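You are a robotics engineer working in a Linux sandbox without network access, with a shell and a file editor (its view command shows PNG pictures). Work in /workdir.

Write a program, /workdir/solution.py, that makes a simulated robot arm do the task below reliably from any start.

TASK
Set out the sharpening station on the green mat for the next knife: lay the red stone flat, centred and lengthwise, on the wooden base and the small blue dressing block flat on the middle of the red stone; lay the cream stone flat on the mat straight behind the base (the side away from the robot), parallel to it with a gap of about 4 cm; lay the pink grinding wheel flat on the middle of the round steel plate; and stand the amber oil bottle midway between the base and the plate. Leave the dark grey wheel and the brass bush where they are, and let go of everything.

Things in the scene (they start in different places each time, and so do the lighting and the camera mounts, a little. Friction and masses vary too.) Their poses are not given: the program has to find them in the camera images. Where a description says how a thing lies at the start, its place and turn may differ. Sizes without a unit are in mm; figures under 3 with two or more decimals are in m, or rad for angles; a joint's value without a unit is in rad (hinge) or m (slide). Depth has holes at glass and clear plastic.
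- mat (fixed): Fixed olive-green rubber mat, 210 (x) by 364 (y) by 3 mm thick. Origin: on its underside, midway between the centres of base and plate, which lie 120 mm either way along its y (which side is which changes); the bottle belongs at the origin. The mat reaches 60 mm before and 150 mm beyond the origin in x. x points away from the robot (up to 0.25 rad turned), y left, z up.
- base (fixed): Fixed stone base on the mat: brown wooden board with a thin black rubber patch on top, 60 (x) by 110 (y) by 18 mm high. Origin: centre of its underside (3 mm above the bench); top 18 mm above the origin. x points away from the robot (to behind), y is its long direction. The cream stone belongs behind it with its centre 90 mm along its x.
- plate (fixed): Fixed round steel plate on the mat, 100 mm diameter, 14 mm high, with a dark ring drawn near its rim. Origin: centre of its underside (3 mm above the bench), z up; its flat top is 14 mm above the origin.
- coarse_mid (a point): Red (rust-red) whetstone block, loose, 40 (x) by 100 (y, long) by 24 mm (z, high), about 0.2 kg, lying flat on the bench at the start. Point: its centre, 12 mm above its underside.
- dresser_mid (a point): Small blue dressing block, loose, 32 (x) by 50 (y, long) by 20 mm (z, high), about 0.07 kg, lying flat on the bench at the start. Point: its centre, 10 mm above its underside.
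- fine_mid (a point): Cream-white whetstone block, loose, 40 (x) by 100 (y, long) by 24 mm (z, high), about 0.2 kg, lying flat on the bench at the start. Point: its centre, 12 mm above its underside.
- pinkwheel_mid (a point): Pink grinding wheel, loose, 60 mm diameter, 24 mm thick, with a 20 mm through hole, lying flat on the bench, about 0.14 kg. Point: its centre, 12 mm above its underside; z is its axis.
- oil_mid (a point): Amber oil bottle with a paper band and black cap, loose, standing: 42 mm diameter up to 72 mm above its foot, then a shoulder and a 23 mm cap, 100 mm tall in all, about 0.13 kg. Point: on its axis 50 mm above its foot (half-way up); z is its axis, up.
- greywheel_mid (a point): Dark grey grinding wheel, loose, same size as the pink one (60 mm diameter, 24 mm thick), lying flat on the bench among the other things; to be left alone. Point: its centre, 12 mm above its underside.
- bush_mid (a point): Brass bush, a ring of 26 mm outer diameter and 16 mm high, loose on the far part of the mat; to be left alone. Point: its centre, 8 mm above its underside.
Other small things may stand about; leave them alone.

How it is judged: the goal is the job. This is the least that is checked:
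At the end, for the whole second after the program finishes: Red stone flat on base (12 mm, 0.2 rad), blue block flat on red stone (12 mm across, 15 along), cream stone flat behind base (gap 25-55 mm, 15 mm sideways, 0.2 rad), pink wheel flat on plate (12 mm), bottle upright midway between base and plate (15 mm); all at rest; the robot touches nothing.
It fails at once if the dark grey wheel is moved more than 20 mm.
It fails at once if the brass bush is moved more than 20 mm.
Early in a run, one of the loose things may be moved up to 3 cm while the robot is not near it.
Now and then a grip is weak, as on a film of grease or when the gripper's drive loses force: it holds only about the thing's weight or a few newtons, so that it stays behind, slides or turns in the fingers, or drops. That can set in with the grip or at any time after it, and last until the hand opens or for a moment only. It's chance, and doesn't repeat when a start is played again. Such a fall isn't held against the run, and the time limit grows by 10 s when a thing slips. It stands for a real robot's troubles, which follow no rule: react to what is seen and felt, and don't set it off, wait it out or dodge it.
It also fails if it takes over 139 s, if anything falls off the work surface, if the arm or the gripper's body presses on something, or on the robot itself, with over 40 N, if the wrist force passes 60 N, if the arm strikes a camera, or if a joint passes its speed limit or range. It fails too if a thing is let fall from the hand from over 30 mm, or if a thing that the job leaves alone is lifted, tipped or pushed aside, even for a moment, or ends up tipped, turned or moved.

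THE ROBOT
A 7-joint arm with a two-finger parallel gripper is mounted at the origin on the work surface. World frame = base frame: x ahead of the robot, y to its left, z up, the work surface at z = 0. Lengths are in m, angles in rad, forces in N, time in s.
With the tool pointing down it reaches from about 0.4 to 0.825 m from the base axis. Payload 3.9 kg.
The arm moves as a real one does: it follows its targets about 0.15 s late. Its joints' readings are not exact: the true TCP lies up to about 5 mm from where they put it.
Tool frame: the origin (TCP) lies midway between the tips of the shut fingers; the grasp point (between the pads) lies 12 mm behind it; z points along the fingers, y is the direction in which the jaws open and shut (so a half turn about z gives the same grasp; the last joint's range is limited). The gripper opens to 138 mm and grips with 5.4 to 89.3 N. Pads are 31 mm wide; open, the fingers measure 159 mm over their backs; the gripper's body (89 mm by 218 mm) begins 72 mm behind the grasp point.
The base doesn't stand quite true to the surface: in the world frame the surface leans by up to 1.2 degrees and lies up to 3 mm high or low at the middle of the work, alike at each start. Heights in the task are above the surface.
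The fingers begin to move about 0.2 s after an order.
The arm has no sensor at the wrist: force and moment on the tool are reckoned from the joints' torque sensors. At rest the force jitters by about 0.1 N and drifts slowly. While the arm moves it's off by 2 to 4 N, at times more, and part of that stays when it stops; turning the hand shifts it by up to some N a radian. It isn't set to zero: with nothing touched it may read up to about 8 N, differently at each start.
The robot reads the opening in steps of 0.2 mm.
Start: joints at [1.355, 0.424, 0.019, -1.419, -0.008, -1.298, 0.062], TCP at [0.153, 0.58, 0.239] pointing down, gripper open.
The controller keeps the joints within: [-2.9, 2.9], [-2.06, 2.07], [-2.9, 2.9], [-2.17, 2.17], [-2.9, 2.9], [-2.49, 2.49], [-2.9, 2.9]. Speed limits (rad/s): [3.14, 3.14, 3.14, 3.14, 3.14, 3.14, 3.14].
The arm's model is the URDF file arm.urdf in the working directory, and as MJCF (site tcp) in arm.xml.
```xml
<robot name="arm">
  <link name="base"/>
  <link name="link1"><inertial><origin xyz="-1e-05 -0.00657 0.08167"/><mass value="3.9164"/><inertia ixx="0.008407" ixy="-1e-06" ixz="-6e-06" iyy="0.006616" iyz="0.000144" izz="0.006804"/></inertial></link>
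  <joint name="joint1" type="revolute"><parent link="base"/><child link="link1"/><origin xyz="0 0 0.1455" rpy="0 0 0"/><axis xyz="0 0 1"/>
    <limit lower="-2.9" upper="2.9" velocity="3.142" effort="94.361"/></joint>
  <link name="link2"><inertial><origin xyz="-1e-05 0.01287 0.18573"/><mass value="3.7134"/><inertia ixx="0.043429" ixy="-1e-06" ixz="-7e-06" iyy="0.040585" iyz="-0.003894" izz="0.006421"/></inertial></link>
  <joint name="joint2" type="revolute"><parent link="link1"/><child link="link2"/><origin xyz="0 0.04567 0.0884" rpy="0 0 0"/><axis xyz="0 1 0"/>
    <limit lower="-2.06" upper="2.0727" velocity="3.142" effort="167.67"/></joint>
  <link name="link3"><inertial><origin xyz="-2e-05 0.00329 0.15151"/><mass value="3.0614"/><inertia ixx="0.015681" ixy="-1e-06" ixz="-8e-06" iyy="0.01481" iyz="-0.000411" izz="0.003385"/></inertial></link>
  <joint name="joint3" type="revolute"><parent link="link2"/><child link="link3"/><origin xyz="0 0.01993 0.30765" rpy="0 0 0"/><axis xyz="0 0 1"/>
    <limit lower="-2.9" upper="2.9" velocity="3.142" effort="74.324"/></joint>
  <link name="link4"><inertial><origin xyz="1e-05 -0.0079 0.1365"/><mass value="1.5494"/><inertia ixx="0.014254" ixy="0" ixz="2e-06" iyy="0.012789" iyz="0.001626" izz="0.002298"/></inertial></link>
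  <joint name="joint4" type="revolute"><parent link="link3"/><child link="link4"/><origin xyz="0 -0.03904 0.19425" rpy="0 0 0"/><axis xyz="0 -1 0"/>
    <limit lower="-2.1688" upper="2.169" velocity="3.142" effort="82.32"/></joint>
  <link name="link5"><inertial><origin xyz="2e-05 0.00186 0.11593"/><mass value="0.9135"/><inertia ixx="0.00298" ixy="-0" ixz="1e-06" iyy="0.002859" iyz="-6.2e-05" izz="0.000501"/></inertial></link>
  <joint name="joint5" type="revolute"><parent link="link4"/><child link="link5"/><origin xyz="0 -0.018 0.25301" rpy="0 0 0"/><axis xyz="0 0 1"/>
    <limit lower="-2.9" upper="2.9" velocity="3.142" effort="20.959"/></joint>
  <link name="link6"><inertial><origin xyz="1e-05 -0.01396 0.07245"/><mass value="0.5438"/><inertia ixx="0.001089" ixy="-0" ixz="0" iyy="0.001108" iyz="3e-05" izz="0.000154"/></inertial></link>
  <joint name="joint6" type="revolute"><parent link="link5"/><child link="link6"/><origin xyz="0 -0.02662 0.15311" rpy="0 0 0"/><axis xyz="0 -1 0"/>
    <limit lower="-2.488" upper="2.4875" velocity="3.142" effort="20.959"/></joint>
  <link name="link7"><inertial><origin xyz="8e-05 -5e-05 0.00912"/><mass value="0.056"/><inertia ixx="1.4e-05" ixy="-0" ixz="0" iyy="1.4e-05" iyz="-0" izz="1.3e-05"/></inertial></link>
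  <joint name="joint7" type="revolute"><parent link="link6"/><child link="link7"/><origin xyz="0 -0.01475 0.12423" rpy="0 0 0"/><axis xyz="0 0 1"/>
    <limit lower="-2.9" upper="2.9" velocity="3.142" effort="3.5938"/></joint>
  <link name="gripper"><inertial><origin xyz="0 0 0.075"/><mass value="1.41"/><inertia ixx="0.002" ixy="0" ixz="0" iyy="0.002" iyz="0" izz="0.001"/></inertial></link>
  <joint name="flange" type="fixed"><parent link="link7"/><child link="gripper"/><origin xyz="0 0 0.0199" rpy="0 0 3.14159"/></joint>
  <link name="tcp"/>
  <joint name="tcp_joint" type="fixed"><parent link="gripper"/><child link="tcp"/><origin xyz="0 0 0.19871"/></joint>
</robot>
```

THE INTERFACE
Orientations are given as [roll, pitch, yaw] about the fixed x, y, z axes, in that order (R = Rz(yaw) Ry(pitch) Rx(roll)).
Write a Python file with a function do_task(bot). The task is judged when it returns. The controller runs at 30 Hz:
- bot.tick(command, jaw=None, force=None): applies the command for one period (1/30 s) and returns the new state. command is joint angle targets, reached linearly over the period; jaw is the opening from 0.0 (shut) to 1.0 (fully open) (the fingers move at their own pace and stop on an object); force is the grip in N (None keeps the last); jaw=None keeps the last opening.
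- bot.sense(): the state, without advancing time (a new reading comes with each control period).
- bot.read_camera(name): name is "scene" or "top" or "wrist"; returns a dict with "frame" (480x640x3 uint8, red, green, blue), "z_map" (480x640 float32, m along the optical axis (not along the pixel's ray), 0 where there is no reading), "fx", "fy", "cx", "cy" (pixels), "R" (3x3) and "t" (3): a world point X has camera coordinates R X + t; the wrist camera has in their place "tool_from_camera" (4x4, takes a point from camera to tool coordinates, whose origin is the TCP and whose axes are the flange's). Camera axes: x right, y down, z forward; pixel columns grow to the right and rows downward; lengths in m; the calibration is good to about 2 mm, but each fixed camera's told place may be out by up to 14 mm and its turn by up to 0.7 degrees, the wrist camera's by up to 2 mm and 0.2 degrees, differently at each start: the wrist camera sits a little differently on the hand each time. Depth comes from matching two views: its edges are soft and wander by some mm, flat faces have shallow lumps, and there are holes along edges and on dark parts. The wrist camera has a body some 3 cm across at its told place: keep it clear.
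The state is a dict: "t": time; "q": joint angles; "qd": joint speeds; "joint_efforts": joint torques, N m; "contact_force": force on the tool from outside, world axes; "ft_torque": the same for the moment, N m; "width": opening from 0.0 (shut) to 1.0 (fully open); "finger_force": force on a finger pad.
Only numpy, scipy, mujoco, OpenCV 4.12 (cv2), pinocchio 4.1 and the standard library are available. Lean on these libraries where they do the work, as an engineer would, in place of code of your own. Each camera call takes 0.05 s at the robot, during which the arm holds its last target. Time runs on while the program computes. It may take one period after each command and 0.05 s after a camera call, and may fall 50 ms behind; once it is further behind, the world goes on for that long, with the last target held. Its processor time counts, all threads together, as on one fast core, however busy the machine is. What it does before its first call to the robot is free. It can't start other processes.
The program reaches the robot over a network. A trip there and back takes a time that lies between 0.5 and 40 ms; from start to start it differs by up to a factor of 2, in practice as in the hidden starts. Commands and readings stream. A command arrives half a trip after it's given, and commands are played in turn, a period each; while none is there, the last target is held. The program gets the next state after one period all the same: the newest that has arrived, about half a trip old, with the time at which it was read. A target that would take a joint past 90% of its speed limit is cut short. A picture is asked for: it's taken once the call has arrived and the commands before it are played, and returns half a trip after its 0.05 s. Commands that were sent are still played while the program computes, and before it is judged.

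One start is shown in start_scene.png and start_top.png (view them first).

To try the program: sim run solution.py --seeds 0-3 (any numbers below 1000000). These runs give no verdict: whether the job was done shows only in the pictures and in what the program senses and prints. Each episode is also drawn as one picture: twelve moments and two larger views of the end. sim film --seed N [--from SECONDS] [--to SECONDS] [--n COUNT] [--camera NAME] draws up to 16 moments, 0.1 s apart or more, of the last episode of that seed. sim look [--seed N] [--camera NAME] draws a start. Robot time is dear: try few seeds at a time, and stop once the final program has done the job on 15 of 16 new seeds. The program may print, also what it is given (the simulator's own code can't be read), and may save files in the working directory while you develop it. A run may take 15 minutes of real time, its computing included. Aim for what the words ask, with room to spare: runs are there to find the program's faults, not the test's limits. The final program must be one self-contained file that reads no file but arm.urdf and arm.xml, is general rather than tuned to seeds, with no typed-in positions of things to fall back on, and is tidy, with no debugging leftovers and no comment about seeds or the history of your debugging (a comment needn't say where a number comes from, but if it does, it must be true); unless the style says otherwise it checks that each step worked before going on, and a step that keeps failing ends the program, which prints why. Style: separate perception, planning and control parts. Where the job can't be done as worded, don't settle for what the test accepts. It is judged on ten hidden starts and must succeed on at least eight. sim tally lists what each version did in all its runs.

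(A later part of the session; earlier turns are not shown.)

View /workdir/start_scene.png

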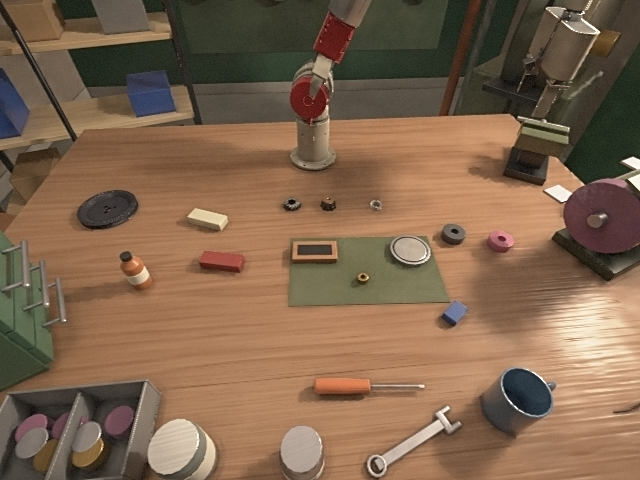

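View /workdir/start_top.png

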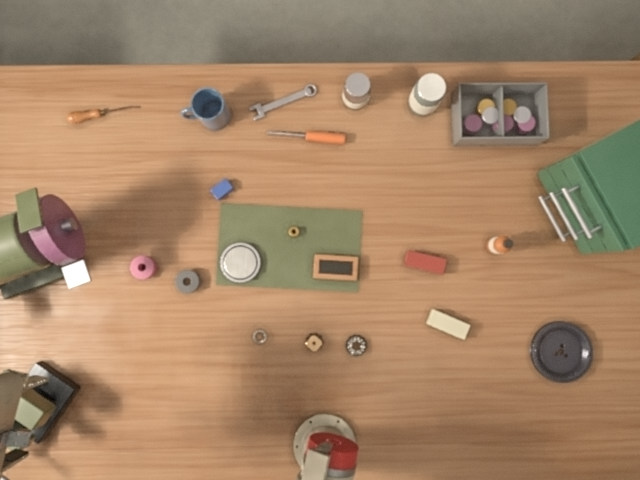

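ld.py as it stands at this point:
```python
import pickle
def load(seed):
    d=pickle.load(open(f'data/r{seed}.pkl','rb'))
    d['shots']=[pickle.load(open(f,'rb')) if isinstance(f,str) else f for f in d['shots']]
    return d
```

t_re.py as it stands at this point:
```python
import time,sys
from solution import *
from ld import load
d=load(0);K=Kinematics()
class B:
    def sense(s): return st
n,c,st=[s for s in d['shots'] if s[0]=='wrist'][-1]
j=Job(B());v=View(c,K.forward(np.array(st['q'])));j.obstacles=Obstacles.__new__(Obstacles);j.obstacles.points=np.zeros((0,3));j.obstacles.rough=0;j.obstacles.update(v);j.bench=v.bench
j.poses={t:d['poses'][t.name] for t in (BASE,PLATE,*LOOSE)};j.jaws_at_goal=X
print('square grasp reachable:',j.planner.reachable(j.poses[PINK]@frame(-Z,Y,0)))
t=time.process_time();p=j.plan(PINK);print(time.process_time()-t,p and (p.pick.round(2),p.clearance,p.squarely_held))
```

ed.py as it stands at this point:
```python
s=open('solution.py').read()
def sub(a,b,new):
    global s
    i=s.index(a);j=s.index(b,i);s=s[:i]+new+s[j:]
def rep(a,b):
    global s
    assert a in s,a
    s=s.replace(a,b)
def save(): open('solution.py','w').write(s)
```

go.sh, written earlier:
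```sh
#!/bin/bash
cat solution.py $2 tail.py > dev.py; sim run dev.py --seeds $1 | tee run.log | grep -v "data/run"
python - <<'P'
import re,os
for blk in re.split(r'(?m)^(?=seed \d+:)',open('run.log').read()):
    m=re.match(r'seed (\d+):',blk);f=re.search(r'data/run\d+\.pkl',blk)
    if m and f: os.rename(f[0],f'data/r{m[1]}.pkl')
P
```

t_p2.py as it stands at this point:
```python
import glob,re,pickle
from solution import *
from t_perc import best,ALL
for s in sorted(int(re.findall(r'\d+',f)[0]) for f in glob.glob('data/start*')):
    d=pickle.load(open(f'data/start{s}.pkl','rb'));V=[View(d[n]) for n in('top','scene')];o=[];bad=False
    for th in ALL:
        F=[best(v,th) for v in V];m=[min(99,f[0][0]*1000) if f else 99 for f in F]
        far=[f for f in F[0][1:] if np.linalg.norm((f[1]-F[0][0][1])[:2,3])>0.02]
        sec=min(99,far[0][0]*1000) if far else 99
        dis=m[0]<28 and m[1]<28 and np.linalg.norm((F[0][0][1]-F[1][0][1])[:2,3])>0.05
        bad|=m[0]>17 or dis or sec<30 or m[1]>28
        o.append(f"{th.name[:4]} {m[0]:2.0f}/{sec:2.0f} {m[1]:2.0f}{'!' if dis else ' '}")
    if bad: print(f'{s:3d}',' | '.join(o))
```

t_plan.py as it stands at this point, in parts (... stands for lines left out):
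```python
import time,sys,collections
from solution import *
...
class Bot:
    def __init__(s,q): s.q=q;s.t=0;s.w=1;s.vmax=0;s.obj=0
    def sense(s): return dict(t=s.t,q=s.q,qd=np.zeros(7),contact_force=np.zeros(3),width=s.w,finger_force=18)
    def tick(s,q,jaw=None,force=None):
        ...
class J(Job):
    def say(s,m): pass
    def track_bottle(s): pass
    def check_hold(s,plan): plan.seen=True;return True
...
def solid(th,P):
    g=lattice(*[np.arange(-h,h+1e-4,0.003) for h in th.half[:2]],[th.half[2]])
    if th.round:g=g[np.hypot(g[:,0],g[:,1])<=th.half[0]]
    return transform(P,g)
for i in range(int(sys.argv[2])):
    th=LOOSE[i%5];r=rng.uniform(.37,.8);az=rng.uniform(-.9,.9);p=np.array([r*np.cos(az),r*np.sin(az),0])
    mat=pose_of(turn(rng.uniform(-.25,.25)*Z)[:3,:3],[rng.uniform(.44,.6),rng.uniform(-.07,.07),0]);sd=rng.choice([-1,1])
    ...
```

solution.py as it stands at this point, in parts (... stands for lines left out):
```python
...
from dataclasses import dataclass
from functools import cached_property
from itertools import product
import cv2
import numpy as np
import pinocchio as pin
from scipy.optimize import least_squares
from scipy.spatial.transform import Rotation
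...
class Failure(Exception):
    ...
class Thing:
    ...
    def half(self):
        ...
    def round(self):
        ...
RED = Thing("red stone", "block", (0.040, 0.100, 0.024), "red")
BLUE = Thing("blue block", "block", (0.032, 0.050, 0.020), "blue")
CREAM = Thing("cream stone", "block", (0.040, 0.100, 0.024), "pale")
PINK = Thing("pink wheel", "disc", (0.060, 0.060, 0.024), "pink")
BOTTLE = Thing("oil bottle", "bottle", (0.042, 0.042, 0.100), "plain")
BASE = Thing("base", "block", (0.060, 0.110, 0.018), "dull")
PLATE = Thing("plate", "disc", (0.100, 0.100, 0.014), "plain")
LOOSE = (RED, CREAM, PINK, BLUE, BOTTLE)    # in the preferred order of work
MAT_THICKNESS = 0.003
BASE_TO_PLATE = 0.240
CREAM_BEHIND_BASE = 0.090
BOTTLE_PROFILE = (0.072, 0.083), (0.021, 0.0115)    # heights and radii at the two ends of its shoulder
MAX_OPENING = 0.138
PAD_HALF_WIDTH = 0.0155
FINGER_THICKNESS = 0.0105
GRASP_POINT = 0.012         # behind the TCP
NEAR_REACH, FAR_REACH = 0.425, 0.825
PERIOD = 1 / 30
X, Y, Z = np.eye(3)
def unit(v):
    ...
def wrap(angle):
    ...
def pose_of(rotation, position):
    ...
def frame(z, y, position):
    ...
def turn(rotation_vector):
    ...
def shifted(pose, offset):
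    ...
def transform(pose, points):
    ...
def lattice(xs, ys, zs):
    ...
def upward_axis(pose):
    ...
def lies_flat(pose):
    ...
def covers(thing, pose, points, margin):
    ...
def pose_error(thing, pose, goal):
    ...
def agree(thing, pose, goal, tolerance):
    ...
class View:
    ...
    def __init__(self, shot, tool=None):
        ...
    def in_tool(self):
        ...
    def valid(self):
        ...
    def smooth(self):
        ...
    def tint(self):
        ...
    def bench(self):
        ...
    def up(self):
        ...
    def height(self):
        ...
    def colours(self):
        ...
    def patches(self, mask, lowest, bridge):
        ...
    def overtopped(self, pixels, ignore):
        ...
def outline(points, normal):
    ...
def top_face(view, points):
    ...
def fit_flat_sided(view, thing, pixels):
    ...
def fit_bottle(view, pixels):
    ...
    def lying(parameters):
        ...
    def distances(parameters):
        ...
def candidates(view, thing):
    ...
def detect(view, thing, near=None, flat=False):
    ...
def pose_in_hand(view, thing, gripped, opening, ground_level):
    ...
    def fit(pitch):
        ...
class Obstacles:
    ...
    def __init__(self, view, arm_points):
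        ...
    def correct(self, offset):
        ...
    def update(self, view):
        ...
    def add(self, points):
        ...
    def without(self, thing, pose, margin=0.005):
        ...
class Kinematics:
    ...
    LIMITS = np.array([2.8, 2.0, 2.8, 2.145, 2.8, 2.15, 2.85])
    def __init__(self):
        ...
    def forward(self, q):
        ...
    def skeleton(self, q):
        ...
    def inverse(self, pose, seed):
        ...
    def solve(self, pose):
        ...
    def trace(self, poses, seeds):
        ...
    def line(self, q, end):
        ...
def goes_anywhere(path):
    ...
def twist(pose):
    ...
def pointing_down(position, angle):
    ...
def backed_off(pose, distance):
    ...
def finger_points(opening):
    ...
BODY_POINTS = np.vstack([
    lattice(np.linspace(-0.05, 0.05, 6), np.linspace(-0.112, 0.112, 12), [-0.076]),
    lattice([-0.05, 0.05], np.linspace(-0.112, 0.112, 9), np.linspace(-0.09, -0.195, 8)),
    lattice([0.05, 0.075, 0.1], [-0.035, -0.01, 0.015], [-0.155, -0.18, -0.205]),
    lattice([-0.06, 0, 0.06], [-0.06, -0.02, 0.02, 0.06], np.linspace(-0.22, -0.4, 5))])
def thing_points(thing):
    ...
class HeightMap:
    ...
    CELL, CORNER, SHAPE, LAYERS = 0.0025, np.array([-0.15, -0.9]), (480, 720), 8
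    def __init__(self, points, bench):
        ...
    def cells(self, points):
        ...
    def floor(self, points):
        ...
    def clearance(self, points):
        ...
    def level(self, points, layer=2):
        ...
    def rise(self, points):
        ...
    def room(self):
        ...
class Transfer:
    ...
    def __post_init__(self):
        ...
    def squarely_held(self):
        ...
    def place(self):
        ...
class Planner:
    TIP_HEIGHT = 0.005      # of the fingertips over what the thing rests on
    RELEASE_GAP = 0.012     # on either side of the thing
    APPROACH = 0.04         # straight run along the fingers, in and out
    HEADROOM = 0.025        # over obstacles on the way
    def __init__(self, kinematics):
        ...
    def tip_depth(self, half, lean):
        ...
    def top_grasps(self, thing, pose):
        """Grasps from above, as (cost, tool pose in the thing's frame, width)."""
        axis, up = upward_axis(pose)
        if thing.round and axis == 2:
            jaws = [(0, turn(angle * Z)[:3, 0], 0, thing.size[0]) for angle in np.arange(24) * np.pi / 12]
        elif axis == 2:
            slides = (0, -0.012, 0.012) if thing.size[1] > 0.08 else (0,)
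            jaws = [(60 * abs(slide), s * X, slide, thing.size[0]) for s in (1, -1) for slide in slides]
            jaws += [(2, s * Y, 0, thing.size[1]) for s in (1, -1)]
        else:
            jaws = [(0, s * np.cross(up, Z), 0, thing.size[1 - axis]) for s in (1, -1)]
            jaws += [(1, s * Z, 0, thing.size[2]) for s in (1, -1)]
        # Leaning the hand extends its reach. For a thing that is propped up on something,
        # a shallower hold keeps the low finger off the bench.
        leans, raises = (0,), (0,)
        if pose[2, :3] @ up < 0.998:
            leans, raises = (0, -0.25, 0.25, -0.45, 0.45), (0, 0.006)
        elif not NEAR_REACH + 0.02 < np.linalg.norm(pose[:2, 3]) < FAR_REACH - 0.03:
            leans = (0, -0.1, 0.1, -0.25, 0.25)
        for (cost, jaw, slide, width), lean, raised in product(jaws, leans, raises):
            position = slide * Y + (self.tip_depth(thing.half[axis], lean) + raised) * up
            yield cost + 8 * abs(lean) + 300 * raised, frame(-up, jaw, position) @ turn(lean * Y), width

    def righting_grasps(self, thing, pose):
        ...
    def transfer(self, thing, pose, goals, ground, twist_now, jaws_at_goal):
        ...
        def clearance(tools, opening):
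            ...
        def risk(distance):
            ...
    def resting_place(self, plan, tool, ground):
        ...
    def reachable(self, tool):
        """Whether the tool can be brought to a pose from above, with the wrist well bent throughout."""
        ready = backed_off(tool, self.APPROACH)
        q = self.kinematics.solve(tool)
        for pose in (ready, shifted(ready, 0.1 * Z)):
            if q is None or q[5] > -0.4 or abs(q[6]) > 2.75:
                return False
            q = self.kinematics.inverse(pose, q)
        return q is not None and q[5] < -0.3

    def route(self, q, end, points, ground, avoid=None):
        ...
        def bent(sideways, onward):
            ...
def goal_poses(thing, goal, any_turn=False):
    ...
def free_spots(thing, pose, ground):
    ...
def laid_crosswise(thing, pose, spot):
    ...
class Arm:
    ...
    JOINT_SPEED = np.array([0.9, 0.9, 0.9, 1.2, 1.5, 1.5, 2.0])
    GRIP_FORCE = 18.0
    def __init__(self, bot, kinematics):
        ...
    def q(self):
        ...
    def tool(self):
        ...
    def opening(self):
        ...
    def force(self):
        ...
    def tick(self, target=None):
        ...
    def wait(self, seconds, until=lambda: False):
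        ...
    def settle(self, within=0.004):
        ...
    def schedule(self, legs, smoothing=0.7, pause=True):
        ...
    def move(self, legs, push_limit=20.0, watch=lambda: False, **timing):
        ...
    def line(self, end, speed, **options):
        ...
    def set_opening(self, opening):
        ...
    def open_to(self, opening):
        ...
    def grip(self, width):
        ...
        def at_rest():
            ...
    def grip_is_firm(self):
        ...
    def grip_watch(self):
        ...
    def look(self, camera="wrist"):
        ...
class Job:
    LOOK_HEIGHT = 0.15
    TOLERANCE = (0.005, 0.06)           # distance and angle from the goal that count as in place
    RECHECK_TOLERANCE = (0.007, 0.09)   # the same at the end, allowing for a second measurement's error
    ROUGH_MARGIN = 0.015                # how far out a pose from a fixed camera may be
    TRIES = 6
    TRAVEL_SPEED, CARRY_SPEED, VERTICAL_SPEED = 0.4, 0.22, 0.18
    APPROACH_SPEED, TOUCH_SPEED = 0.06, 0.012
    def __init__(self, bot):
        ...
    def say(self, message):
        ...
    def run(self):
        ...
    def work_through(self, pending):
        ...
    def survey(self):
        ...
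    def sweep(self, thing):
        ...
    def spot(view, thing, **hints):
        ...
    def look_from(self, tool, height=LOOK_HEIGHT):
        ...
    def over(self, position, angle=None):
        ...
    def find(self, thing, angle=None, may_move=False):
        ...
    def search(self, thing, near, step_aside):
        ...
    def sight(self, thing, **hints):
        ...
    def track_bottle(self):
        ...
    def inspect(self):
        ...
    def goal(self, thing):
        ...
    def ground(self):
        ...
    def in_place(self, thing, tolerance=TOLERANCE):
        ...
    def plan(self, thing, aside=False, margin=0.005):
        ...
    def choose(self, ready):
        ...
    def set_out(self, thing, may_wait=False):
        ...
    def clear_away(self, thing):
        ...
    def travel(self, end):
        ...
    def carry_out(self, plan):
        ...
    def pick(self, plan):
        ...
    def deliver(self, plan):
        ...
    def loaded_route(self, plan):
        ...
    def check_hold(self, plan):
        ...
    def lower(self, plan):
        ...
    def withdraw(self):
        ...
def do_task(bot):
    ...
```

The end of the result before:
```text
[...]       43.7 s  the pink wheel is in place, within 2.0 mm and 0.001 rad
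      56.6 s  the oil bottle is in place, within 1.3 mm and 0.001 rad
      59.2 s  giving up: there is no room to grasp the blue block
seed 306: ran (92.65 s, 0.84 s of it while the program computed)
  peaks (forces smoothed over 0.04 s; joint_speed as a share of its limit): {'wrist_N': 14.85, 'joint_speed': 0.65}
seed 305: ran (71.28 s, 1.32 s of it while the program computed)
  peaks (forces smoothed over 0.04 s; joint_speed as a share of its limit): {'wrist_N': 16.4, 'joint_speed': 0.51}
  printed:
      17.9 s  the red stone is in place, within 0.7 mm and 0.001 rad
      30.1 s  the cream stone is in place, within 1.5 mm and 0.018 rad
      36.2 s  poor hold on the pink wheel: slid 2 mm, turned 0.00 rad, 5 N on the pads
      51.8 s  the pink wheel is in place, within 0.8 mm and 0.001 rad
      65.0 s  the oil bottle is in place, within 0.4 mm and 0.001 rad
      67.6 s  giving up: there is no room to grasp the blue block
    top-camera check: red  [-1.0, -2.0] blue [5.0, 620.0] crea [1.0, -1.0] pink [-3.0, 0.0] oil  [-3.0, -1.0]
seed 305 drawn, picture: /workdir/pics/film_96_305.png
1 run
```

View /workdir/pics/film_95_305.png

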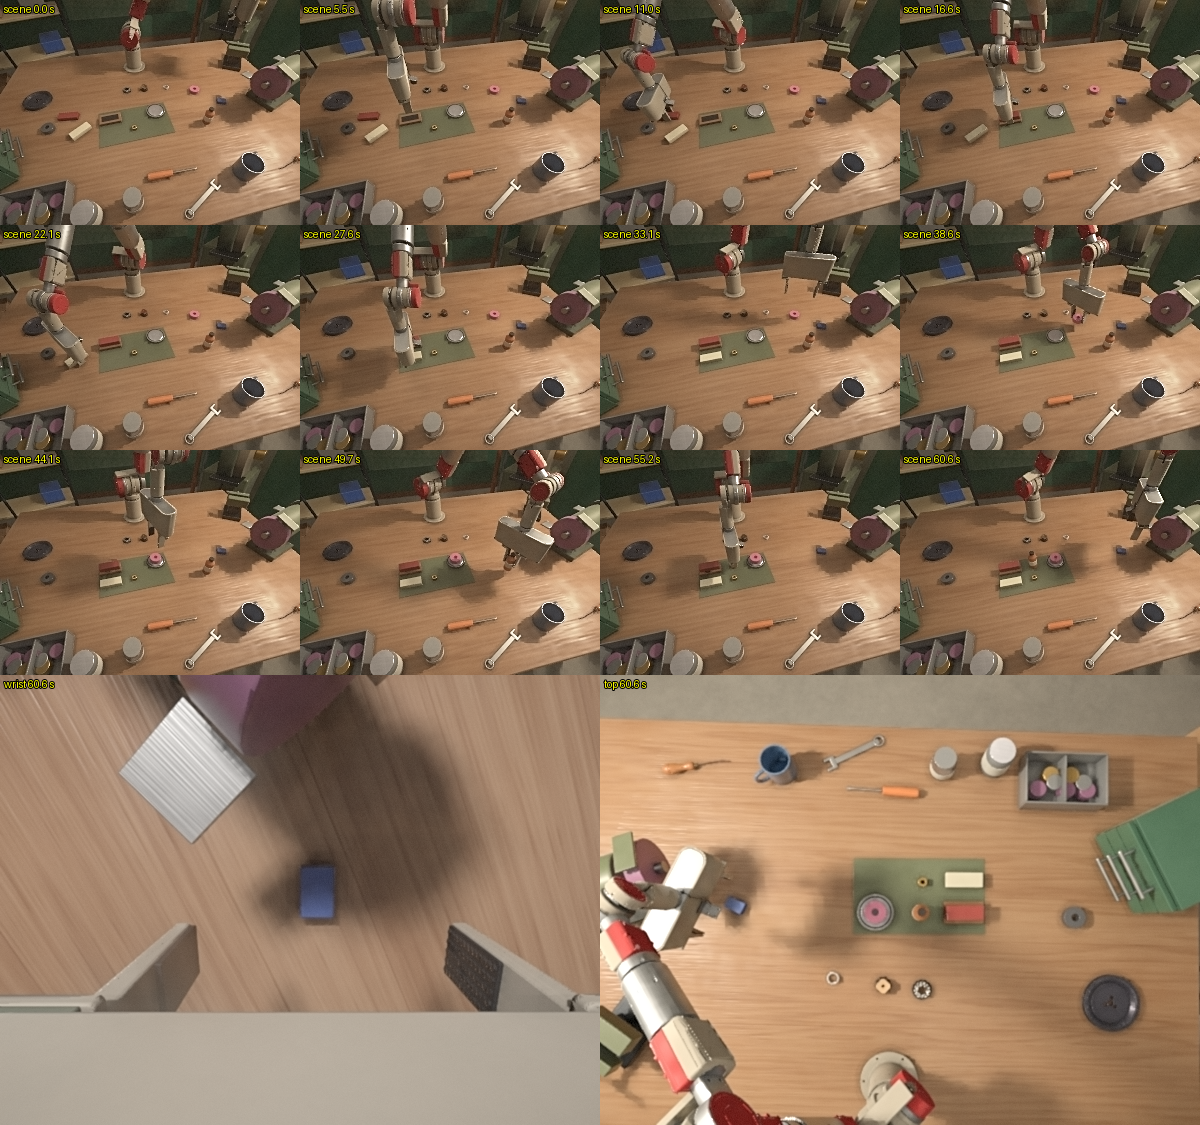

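```bash
cd /workdir; cat > t_re.py <<'E'
import time,sys
from solution import *
from ld import load
d=load(305);K=Kinematics()
class B:
    def sense(s): return st
W=[s for s in d['shots'] if s[0]=='wrist' and s[2]['finger_force']<1];st=W[-1][2]
j=Job(B());j.obstacles=Obstacles(View(d['shots'][0][1]),K.skeleton(np.array(d['shots'][0][2]['q'])))
for n,c,s in W: v=View(c,K.forward(np.array(s['q'])));j.obstacles.update(v);j.bench=v.bench
j.poses={t:d['poses'][t.name] for t in (BASE,PLATE,*LOOSE)};j.jaws_at_goal=X
P=j.poses[BLUE];g=HeightMap(j.obstacles.without(BLUE,P),j.bench);print(P.round(3))
im=cv2.applyColorMap(np.clip(g.layers[1]/0.25*255,0,255).astype('u1'),cv2.COLORMAP_TURBO)
for c,gr,w in list(j.planner.top_grasps(BLUE,P))[:4]:
    pts=transform(P@gr,BODY_POINTS);bad=g.layers[1][g.cells(pts)]>pts[:,2];print(c,bad.sum(),pts[bad][:3].round(3).tolist(),g.layers[1][g.cells(pts[bad])][:3]);im[g.cells(pts[:72])]=255
cv2.imwrite('m.png',cv2.resize(im[150:350,450:700][::-1,::-1],None,fx=4,fy=4,interpolation=0))
t=time.process_time();p=j.plan(BLUE);print(time.process_time()-t,p and (p.pick.round(2),p.clearance,p.squarely_held))
E
python t_re.py
```

View /workdir/m.png

```text
[[ 0.907  0.421 -0.011  0.46 ]
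 [-0.421  0.907  0.013  0.425]
 [ 0.016 -0.008  1.     0.003]
 [ 0.     0.     0.     1.   ]]
0 2 [[0.469, 0.533, 0.152], [0.468, 0.533, 0.177]] [0.18111183 0.18111183]
0 0 [] []
2 14 [[0.479, 0.541, 0.073], [0.452, 0.53, 0.073], [0.461, 0.549, 0.072]] [0.20824361 0.14503586 0.18825957]
2 14 [[0.461, 0.549, 0.072], [0.452, 0.53, 0.073], [0.479, 0.541, 0.073]] [0.18825957 0.14503586 0.20824361]
0.011204152999999994 None
```

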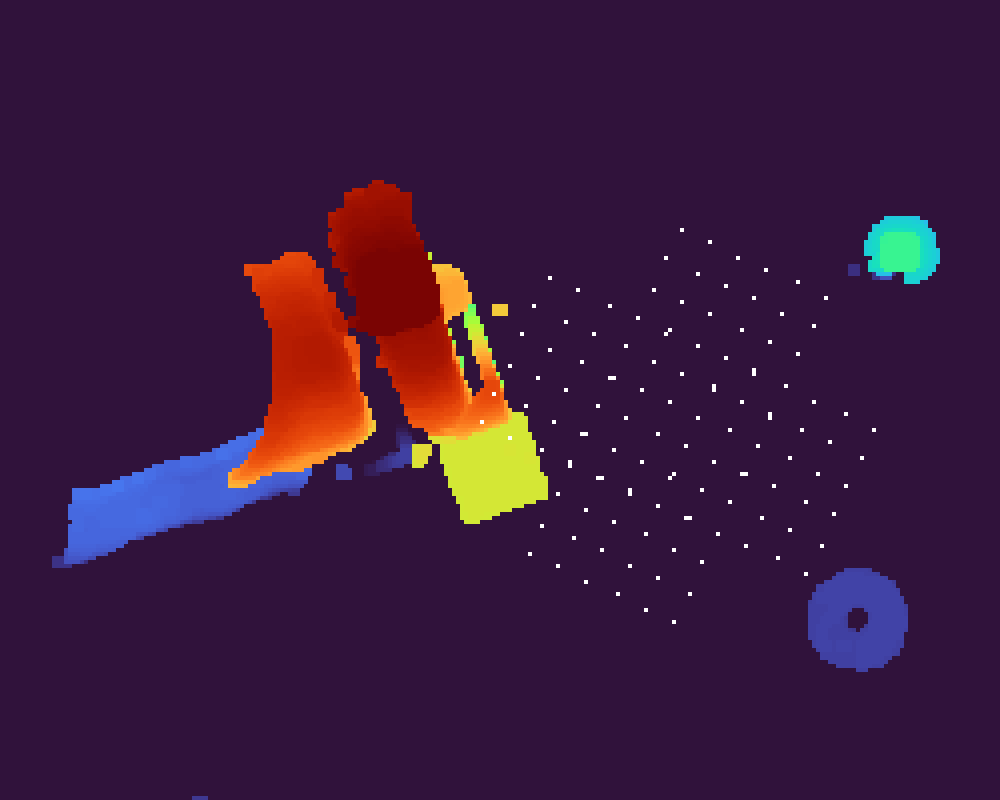

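```bash
cd /workdir; python - <<'E'
from ed import *
sub("        # Leaning the hand extends","        for (cost, jaw, slide",'''        # Leaning the hand extends its reach and swings it clear of tall neighbours. For a thing
        # that is propped up on something, a shallower hold keeps the low finger off the bench.
        leans, raises = (0, -0.12, 0.12, -0.28, 0.28), (0,)
        if pose[2, :3] @ up < 0.998:
            leans, raises = (0, -0.25, 0.25, -0.45, 0.45), (0, 0.006)
''')
rep("yield cost + 8 * abs(lean) + 300","yield cost + 12 * abs(lean) + 300")
rep("abs(q[6]) > 2.75","abs(q[6]) > 2.8")
save()
E
python t_re.py | tail -5
cat > t_clut.py <<'E'
# kinematic dry run of pick-and-place against the real clutter, with things up to 3 cm from their real starts
import glob,re,pickle,time,collections,sys
from solution import *
src=open('t_plan.py').read();exec(src[src.index('class Bot'):src.index('rng=')])
K=Kinematics();rng=np.random.default_rng(int(sys.argv[1]));C=collections.Counter();T=[];LV=[]
for f in sorted(glob.glob('data/start*'))[int(sys.argv[1])::4]:
    d=pickle.load(open(f,'rb'));v=View(d['top']);q0=np.array(d['s']['q']);ob=Obstacles(v,K.skeleton(q0)).points
    P={t:Job.spot(v,t,flat=True) for t in (BASE,PLATE,*LOOSE)}
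    for t in P: P[t]=frame(Z,P[t][:3,1],[*P[t][:2,3],t.half[2]+.003*(t in(BASE,PLATE))])
    for t in LOOSE: ob=ob[~covers(t,P[t],ob,0.015)]
    for t in (BASE,PLATE): ob=ob[~covers(t,P[t],ob,0.012)]
    for th in LOOSE:
      for k in range(3):
        a=rng.uniform(0,6.3);pose=shifted(P[th],0.03*(k>0)*np.array([np.cos(a),np.sin(a),0]))
        if covers(th,pose,ob,0.004).any(): continue
        bot=Bot(K.solve(pointing_down(np.array([.5,0,.15]),0)));j=J(bot);j.poses=dict(P);j.jaws_at_goal=X
        for t in (RED,BOTTLE): j.poses[t]=j.goal(t)
        def solid(t,Q):
            g=lattice(*[np.arange(-h,h+1e-4,0.003) for h in t.half[:2]],[t.half[2]])
            return transform(Q,g[np.hypot(g[:,0],g[:,1])<=t.half[0]] if t.round else g)
        j.obstacles=Obstacles.__new__(Obstacles);j.obstacles.points=np.vstack([ob]+[solid(t,j.poses[t]) for t in (BASE,PLATE,RED,BOTTLE) if t is not th]);j.poses[th]=pose
        t0=time.process_time();plan=j.plan(th);T.append(time.process_time()-t0);kind='direct'
        if plan is None: plan=j.plan(th,aside=True);kind='aside'
        if plan is None: C['noplan']+=1;print('noplan',f,th.name,k,pose[:2,3].round(2));continue
        try:
            j.travel(pose_of(j.over(pose[:3,3],twist(plan.pick))[:3,:3],[*j.over(pose[:3,3])[:2,3],.15]))
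            bot.obj=plan.width;j.pick(plan);j.deliver(plan);j.withdraw();C[kind]+=1;C['leaned']+=plan.pick[2,2]>-.998;C['tight']+=plan.clearance<0.007
        except Failure as e: C['fail']+=1;print(f,th.name,k,e)
print(dict(C),np.mean(T).round(2),max(T))
E
for i in 0 1 2 3; do python t_clut.py $i & done; wait
```

```text
3.3600000000000003 22 [[0.424, 0.519, 0.06], [0.414, 0.528, 0.073], [0.415, 0.532, 0.088]] [0.14488833 0.14454357 0.14451602]
0.021538885000000008 (array([[ 0.42,  0.91,  0.06,  0.46],
       [ 0.9 , -0.42,  0.1 ,  0.43],
       [ 0.11,  0.02, -0.99, -0.  ],
       [ 0.  ,  0.  ,  0.  ,  1.  ]]), 0.014, True)
data/start203.pkl red stone 0 [0.423 0.017 0.022] is out of reach
data/start203.pkl red stone 1 [0.423 0.017 0.022] is out of reach
data/start203.pkl red stone 2 [0.423 0.017 0.022] is out of reach
{'direct': 191, 'leaned': np.int64(8), 'tight': np.int64(0), 'fail': 3} 0.09 0.21608622999999838
noplan data/start220.pkl blue block 2 [ 0.55 -0.3 ]
{'direct': 194, 'leaned': np.int64(7), 'tight': np.int64(1), 'noplan': 1} 0.09 0.21244200499999977
{'direct': 194, 'leaned': np.int64(8), 'tight': np.int64(0)} 0.1 0.22833474300000134
noplan data/start202.pkl cream stone 2 [0.49 0.46]
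{'direct': 208, 'leaned': np.int64(7), 'tight': np.int64(0), 'noplan': 1} 0.09 0.2186826919999998
```

```bash
cd /workdir; python - <<'E'
from ed import *
rep('''        q = self.kinematics.solve(tool)
        for pose in (ready''','''        q = self.kinematics.solve(shifted(tool, -0.007 * Z))   # it may have to feel its way further down
        for pose in (ready''')
save()
E
for i in 0 1 2 3; do python t_clut.py $i & done; wait; sed -i 's/rng.uniform(.44,.6)/rng.uniform(.39,.46)/' t_plan.py; python t_plan.py 3 200 flat | tail -8
md5sum solution.py; sim run solution.py --seeds 102,305,203,400-404 | tee f3.log | grep -v "in place"
```

```text
{'direct': 194, 'leaned': np.int64(9), 'tight': np.int64(0)} 0.09 0.21144939499999893
noplan data/start220.pkl blue block 2 [ 0.55 -0.3 ]
{'direct': 194, 'leaned': np.int64(7), 'tight': np.int64(1), 'noplan': 1} 0.09 0.2088272609999997
{'direct': 194, 'leaned': np.int64(8), 'tight': np.int64(0)} 0.09 0.23810485399999992
noplan data/start202.pkl cream stone 2 [0.49 0.46]
{'direct': 208, 'leaned': np.int64(7), 'tight': np.int64(0), 'noplan': 1} 0.09 0.2334738190000003
Counter({'directTrue': 117, 'asideTrue': 17}) 0.13389925879104464 0.4757431489999995
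8a70d53417c18b14c2ef73e68203c5aa  solution.py
seed 102: ran (78.98 s, 2.2 s of it while the program computed)
  peaks (forces smoothed over 0.04 s; joint_speed as a share of its limit): {'wrist_N': 16.38, 'joint_speed': 0.64}
  printed:
      77.7 s  the station is set out
seed 305: ran (83.58 s, 1.91 s of it while the program computed)
  peaks (forces smoothed over 0.04 s; joint_speed as a share of its limit): {'wrist_N': 13.93, 'joint_speed': 0.52}
  printed:
      65.4 s  poor hold on the oil bottle: slid 1 mm, turned 0.00 rad, 3 N on the pads
      82.2 s  the station is set out
seed 203: ran (86.43 s, 1.84 s of it while the program computed)
  peaks (forces smoothed over 0.04 s; joint_speed as a share of its limit): {'wrist_N': 16.79, 'joint_speed': 0.37}
  printed:
      40.2 s  poor hold on the pink wheel: slid 1 mm, turned 0.00 rad, 8 N on the pads
      85.1 s  the station is set out
seed 400: ran (77.48 s, 2.23 s of it while the program computed)
  peaks (forces smoothed over 0.04 s; joint_speed as a share of its limit): {'wrist_N': 15.61, 'joint_speed': 0.44}
  printed:
      76.1 s  the station is set out
seed 401: ran (79.18 s, 1.99 s of it while the program computed)
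  peaks (forces smoothed over 0.04 s; joint_speed as a share of its limit): {'wrist_N': 12.02, 'joint_speed': 0.63}
  printed:
      77.9 s  the station is set out
seed 402: ran (78.55 s, 1.72 s of it while the program computed)
  peaks (forces smoothed over 0.04 s; joint_speed as a share of its limit): {'wrist_N': 15.75, 'joint_speed': 0.47}
  printed:
      77.2 s  the station is set out
seed 403: ran (77.49 s, 1.38 s of it while the program computed)
  peaks (forces smoothed over 0.04 s; joint_speed as a share of its limit): {'wrist_N': 18.04, 'joint_speed': 0.62}
  printed:
      76.1 s  the station is set out
seed 404: ran (74.64 s, 1.47 s of it while the program computed)
  peaks (forces smoothed over 0.04 s; joint_speed as a share of its limit): {'wrist_N': 9.86, 'joint_speed': 0.6}
  printed:
      73.3 s  the station is set out
seed 102 drawn, picture: /workdir/pics/film_104_102.png
seed 203 drawn, picture: /workdir/pics/film_104_203.png
seed 305 drawn, picture: /workdir/pics/film_104_305.png
seed 400 drawn, picture: /workdir/pics/film_104_400.png
seed 401 drawn, picture: /workdir/pics/film_104_401.png
seed 402 drawn, picture: /workdir/pics/film_104_402.png
seed 403 drawn, picture: /workdir/pics/film_104_403.png
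seed 404 drawn, picture: /workdir/pics/film_104_404.png
8 run
```

```bash
cd /workdir; sim run solution.py --seeds 405-415 | tee f4.log | grep -v "in place\|drawn\|printed"; grep -A12 "^seed 4[01][0-9]:" f3.log | cat - f4.log | grep -o "within [0-9.]* mm and [0-9.]*" | sort -k2 -n | tail -2;  cat f3.log f4.log | grep -o "and [0-9.]* rad" | sort -k2 -n | tail -1
python - <<'E'
import cv2,glob,numpy as np
for k,rng in enumerate((range(400,408),range(408,416))):
    I=[]
    for s in rng:
        im=cv2.imread(glob.glob(f'pics/film_*_{s}.png')[-1]);a=cv2.resize(im[0:225,0:300],(400,300));b=cv2.resize(im[450:675,900:1200],(400,300));w=im[675:1025,180:420]
        t=np.hstack([a,b,cv2.resize(w,(206,300))]);cv2.putText(t,str(s),(330,20),0,.7,(255,255,255),2);I.append(t)
    cv2.imwrite(f'e{k}.png',np.vstack([np.hstack(I[i:i+2]) for i in range(0,8,2)]))
E
```

View /workdir/e0.png

View /workdir/e1.png

```text
seed 405: ran (75.95 s, 2.02 s of it while the program computed)
  peaks (forces smoothed over 0.04 s; joint_speed as a share of its limit): {'wrist_N': 9.47, 'joint_speed': 0.65}
      74.6 s  the station is set out
seed 406: ran (80.07 s, 1.74 s of it while the program computed)
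  peaks (forces smoothed over 0.04 s; joint_speed as a share of its limit): {'wrist_N': 10.72, 'joint_speed': 0.63}
      78.7 s  the station is set out
seed 407: ran (90.21 s, 1.77 s of it while the program computed)
  peaks (forces smoothed over 0.04 s; joint_speed as a share of its limit): {'wrist_N': 9.96, 'joint_speed': 0.47}
      24.8 s  poor hold on the cream stone: slid 2 mm, turned 0.00 rad, 14 N on the pads
      59.3 s  poor hold on the blue block: slid 1 mm, turned 0.00 rad, 9 N on the pads
      88.8 s  the station is set out
seed 408: ran (82.16 s, 1.83 s of it while the program computed)
  peaks (forces smoothed over 0.04 s; joint_speed as a share of its limit): {'wrist_N': 13.69, 'joint_speed': 0.63}
      80.8 s  the station is set out
seed 409: ran (90.86 s, 2.09 s of it while the program computed)
  peaks (forces smoothed over 0.04 s; joint_speed as a share of its limit): {'wrist_N': 13.54, 'joint_speed': 0.64}
      58.0 s  poor hold on the oil bottle: slid 1 mm, turned 0.00 rad, 3 N on the pads
      89.5 s  the station is set out
seed 410: ran (78.98 s, 1.65 s of it while the program computed)
  peaks (forces smoothed over 0.04 s; joint_speed as a share of its limit): {'wrist_N': 11.87, 'joint_speed': 0.65}
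      77.6 s  the station is set out
seed 411: ran (75.02 s, 1.96 s of it while the program computed)
  peaks (forces smoothed over 0.04 s; joint_speed as a share of its limit): {'wrist_N': 11.47, 'joint_speed': 0.6}
      73.7 s  the station is set out
seed 412: ran (87.77 s, 1.91 s of it while the program computed)
  peaks (forces smoothed over 0.04 s; joint_speed as a share of its limit): {'wrist_N': 12.11, 'joint_speed': 0.31}
      56.3 s  poor hold on the blue block: slid 1 mm, turned 0.00 rad, 4 N on the pads
      86.5 s  the station is set out
seed 413: ran (80.71 s, 1.76 s of it while the program computed)
  peaks (forces smoothed over 0.04 s; joint_speed as a share of its limit): {'wrist_N': 13.54, 'joint_speed': 0.44}
      79.3 s  the station is set out
seed 414: ran (82.33 s, 1.78 s of it while the program computed)
  peaks (forces smoothed over 0.04 s; joint_speed as a share of its limit): {'wrist_N': 12.27, 'joint_speed': 0.43}
      63.5 s  poor hold on the oil bottle: slid 2 mm, turned 0.00 rad, 5 N on the pads
      81.0 s  the station is set out
seed 415: ran (78.98 s, 1.81 s of it while the program computed)
  peaks (forces smoothed over 0.04 s; joint_speed as a share of its limit): {'wrist_N': 12.26, 'joint_speed': 0.43}
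      77.6 s  the station is set out
11 run
within 3.5 mm and 0.013
within 3.6 mm and 0.001
and 0.025 rad
```

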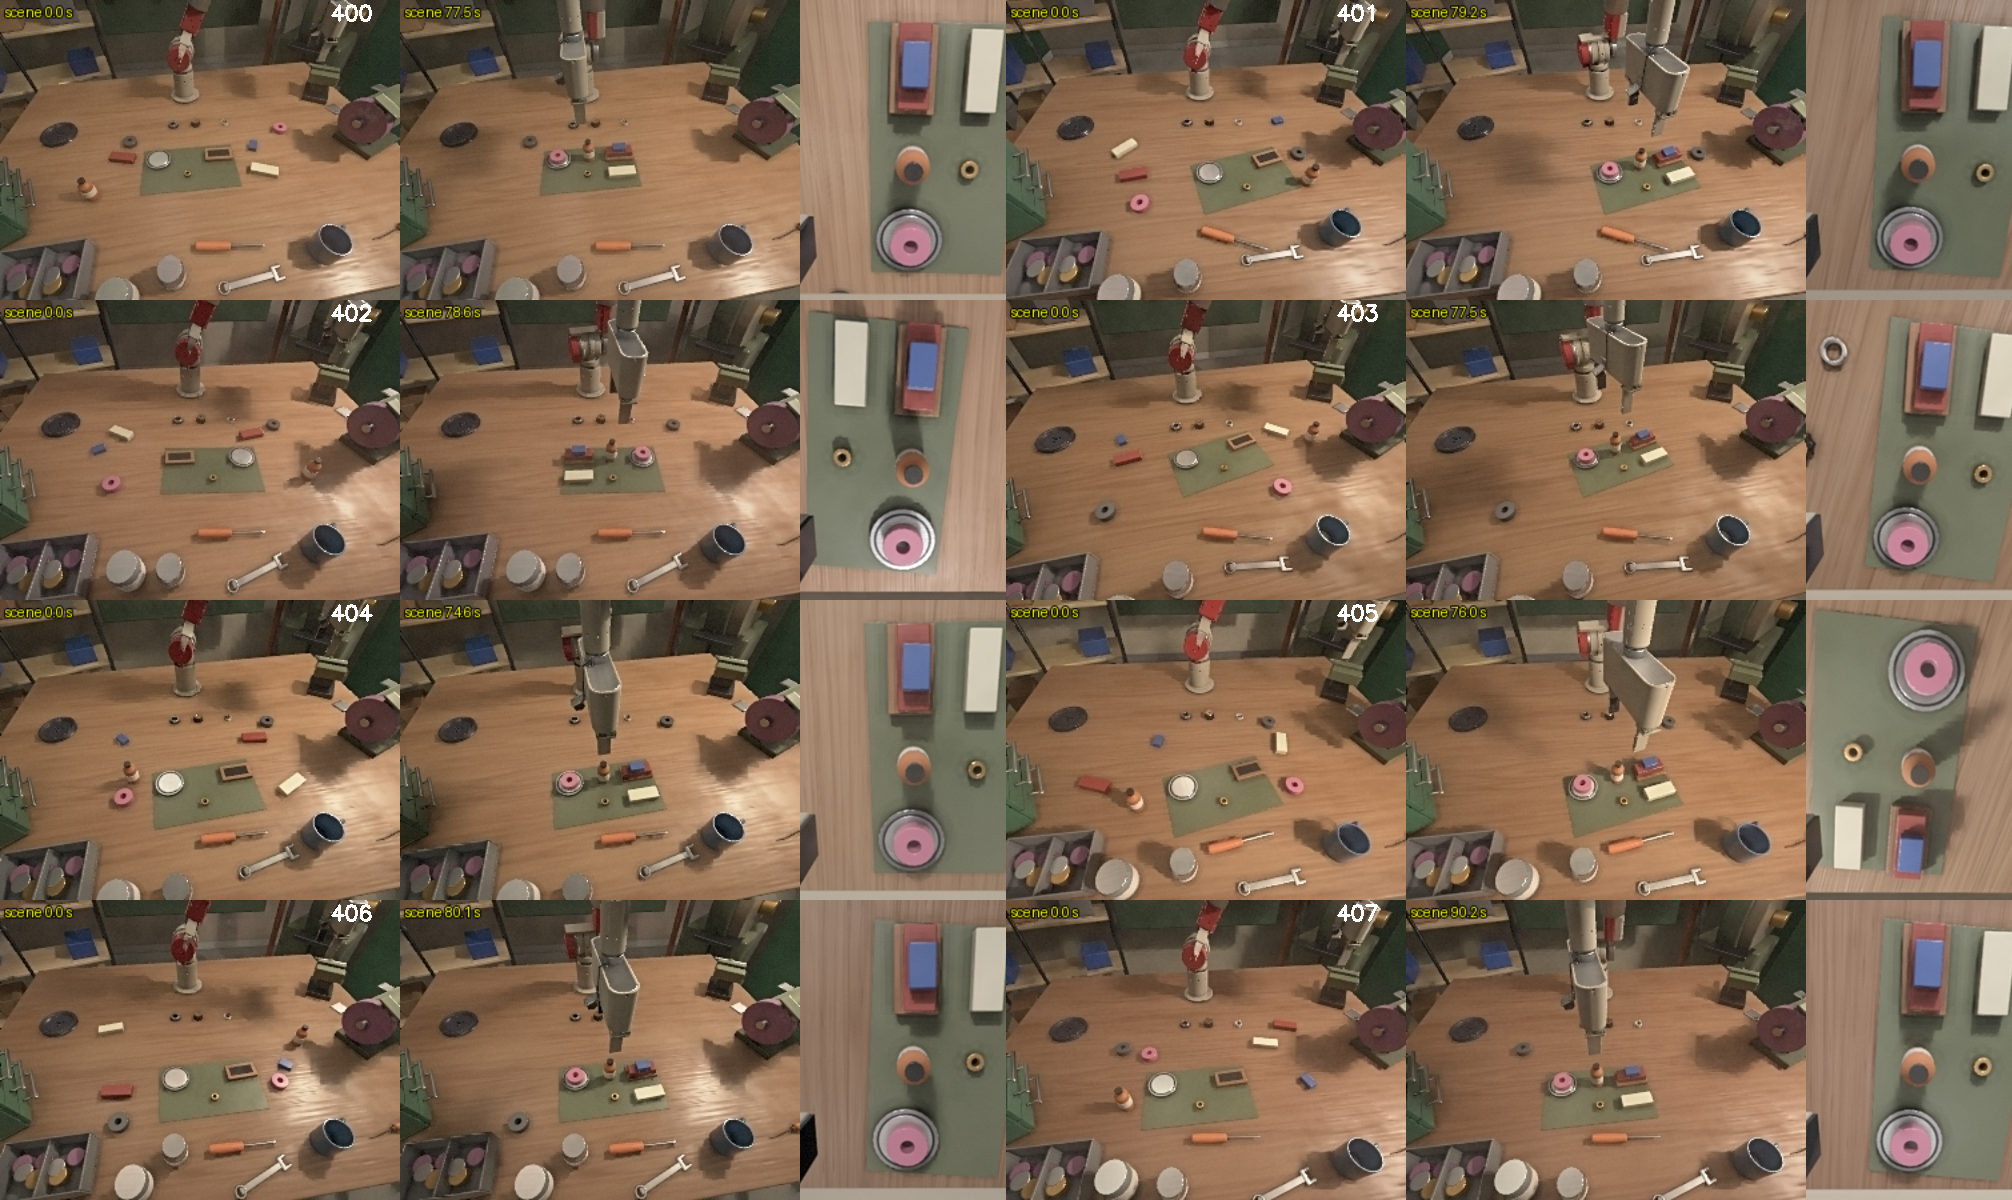

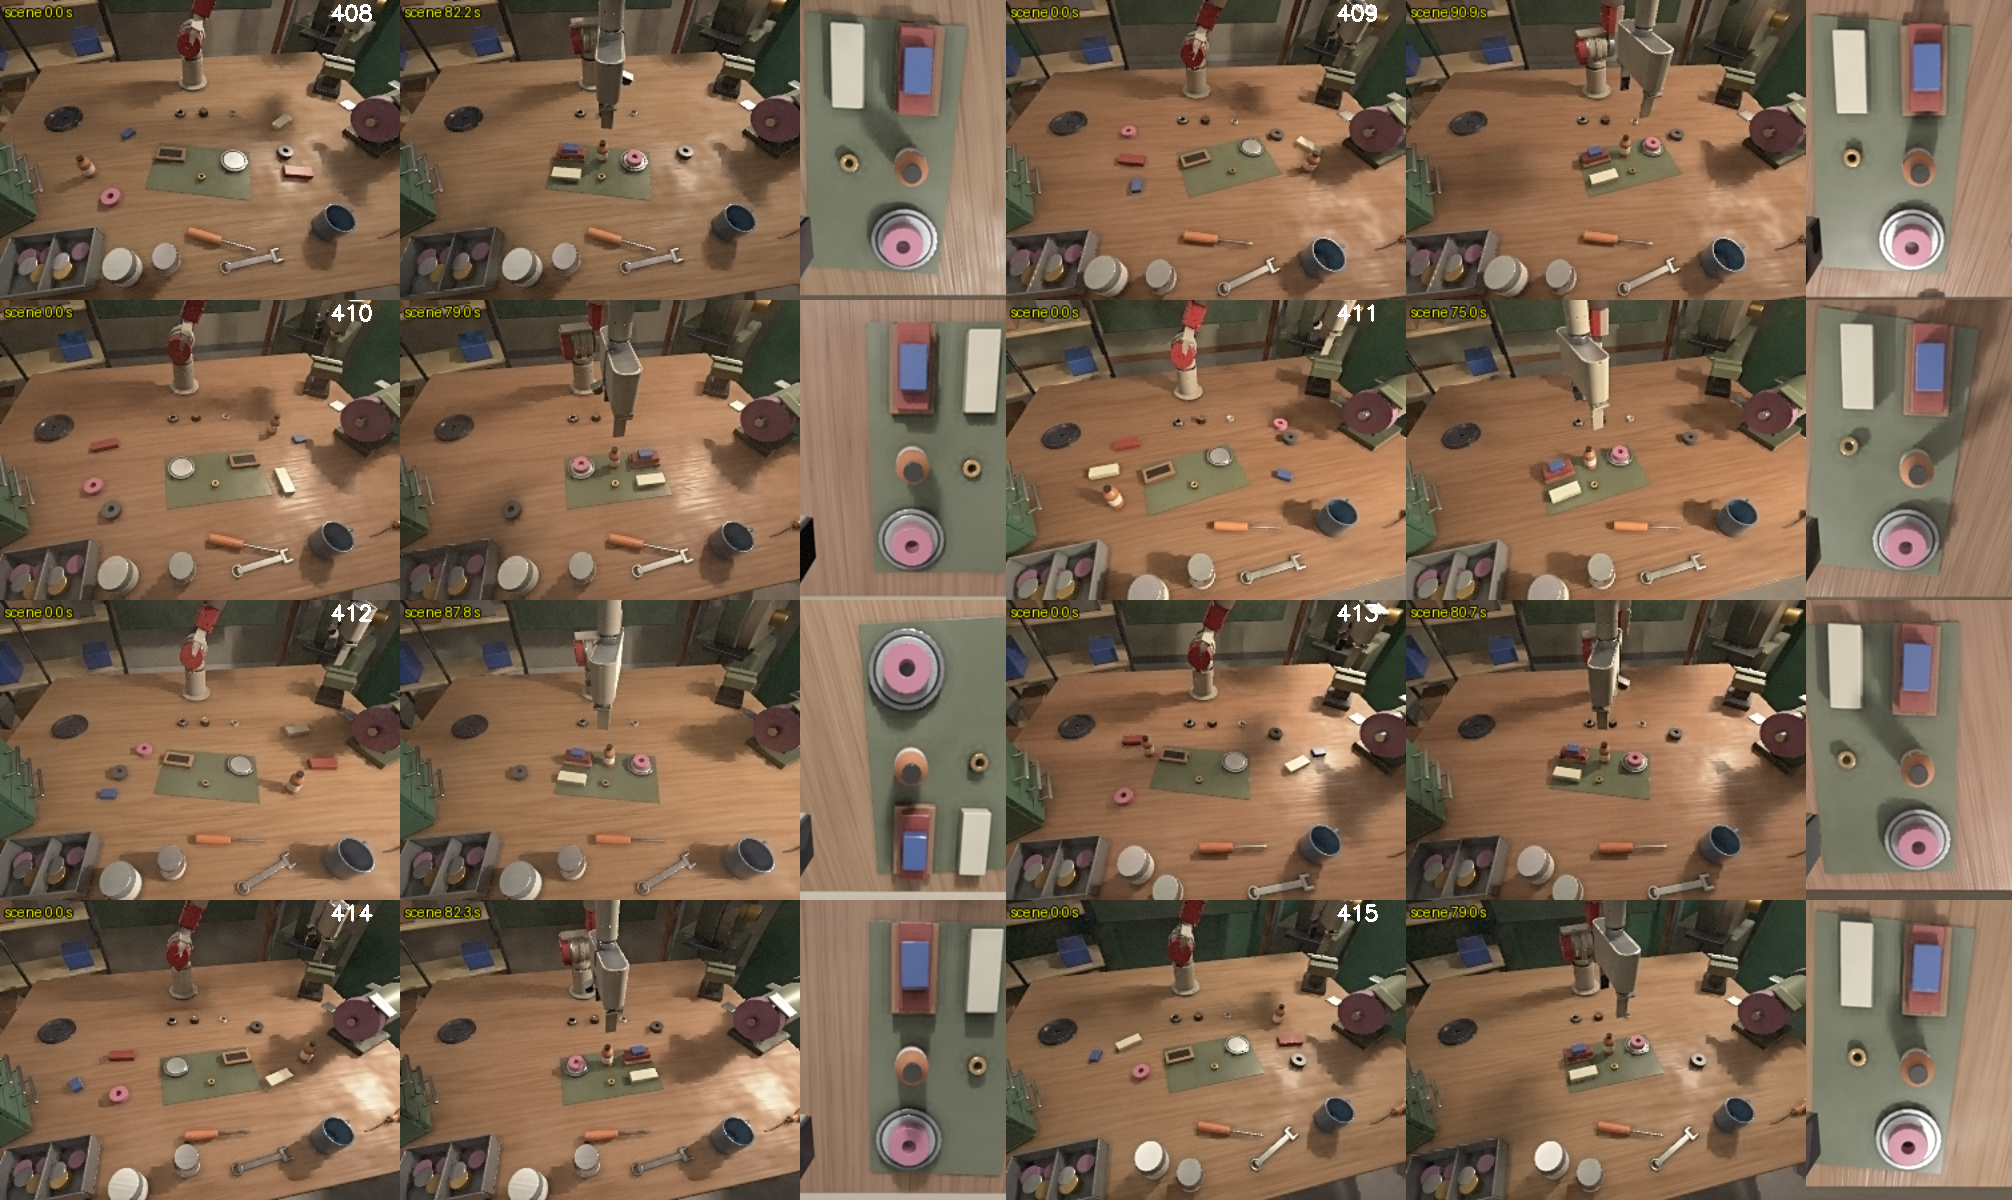

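```bash
cd /workdir; md5sum solution.py; grep -n -i "open(\|pickle\|debug\|todo\|print(" solution.py; grep -n -i "#.*seed" solution.py; sim tally | tail -25; mkdir -p dev; mv t_*.py sc*.py cap.py probe.py plot.py v.py ed.py ld.py tail.py dev.py go.sh *.log *.txt m*.png e?.png dev/; rm -rf data __pycache__; ls
```

```text
8a70d53417c18b14c2ef73e68203c5aa  solution.py
950:        print(f"{self.arm.state['t']:6.1f} s  {message}")
versions 1-7: 65 runs
version 8, dev.py: 1 runs, on seeds 10; peak wrist force 9 N, highest fall 5 mm, largest shift of a thing to be left alone 0 mm
version 9, dev.py: 1 runs, on seeds 11; peak wrist force 10 N, highest fall 0 mm, largest shift of a thing to be left alone 10 mm
version 10, dev.py: 2 runs, on seeds 7,9; peak wrist force 17 N, highest fall 38 mm, largest shift of a thing to be left alone 0 mm
version 11, dev.py: 2 runs, on seeds 7,9; peak wrist force 14 N, highest fall 53 mm, largest shift of a thing to be left alone 3 mm
version 12, dev.py: 4 runs, on seeds 0-1,3,8; peak wrist force 13 N, highest fall 0 mm, largest shift of a thing to be left alone 0 mm
version 13, dev.py: 2 runs, on seeds 0,10; peak wrist force 12 N, highest fall 10 mm, largest shift of a thing to be left alone 0 mm
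version 14, dev.py: 1 runs, on seeds 0; peak wrist force 11 N, highest fall 0 mm, largest shift of a thing to be left alone 0 mm
version 15, solution.py: 8 runs, on seeds 100-107; peak wrist force 15 N, highest fall 8 mm, largest shift of a thing to be left alone 0 mm
version 16, dev.py: 1 runs, on seeds 102; peak wrist force 5 N, highest fall 0 mm, largest shift of a thing to be left alone 0 mm
version 17, solution.py: 8 runs, on seeds 300-307; peak wrist force 16 N, highest fall 10 mm, largest shift of a thing to be left alone 0 mm
version 18, dev.py: 1 runs, on seeds 305; peak wrist force 16 N, highest fall 0 mm, largest shift of a thing to be left alone 0 mm
version 19, solution.py as it stands: 19 runs, on seeds 102,203,305,400-415; peak wrist force 18 N, highest fall 0 mm, largest shift of a thing to be left alone 0 mm
arm.urdf
arm.xml
dev
pics
solution.py
start_scene.png
start_top.png
```

```bash
cd /workdir; mkdir -p data; cat solution.py dev/sc1.py dev/tail.py > dev.py; sim run dev.py --seeds 11; sim tally | tail -2; mv dev.py dev/; rm -rf data; md5sum solution.py
```

```text
seed 11: ran (78.1 s, 1.01 s of it while the program computed)
  peaks (forces smoothed over 0.04 s; joint_speed as a share of its limit): {'wrist_N': 10.05, 'joint_speed': 0.53}
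  printed:
       7.8 s  cannot tip
      19.3 s  the red stone is in place, within 1.3 mm and 0.007 rad
      20.9 s  cannot tip
      33.3 s  the blue block is in place, within 1.7 mm and 0.005 rad
      52.7 s  tipping cream stone: True
      55.5 s  seen [[-0.396, -0.012, 0.918, 0.562], [0.918, 0.01, 0.396, -0.423], [-0.014, 1.0, 0.007, 0.053]] err (np.float64(0.0032950330992438156), np.float64(0.006450805200714243))
      73.7 s  the cream stone is in place, within 3.2 mm and 0.002 rad
    top-camera check: red  [1.0, -2.0] blue [2.0, -1.0] crea [0.0, -6.0] pink [55.0, 466.0] oil  [-197.0, -315.0]
    data/run1799217178794430843.pkl
seed 11 drawn, picture: /workdir/pics/film_116_11.png
1 run
version 19, solution.py as it stands: 19 runs, on seeds 102,203,305,400-415; peak wrist force 18 N, highest fall 0 mm, largest shift of a thing to be left alone 0 mm
version 20, dev.py: 1 runs, on seeds 11; peak wrist force 10 N, highest fall 0 mm, largest shift of a thing to be left alone 0 mm
8a70d53417c18b14c2ef73e68203c5aa  solution.py
```

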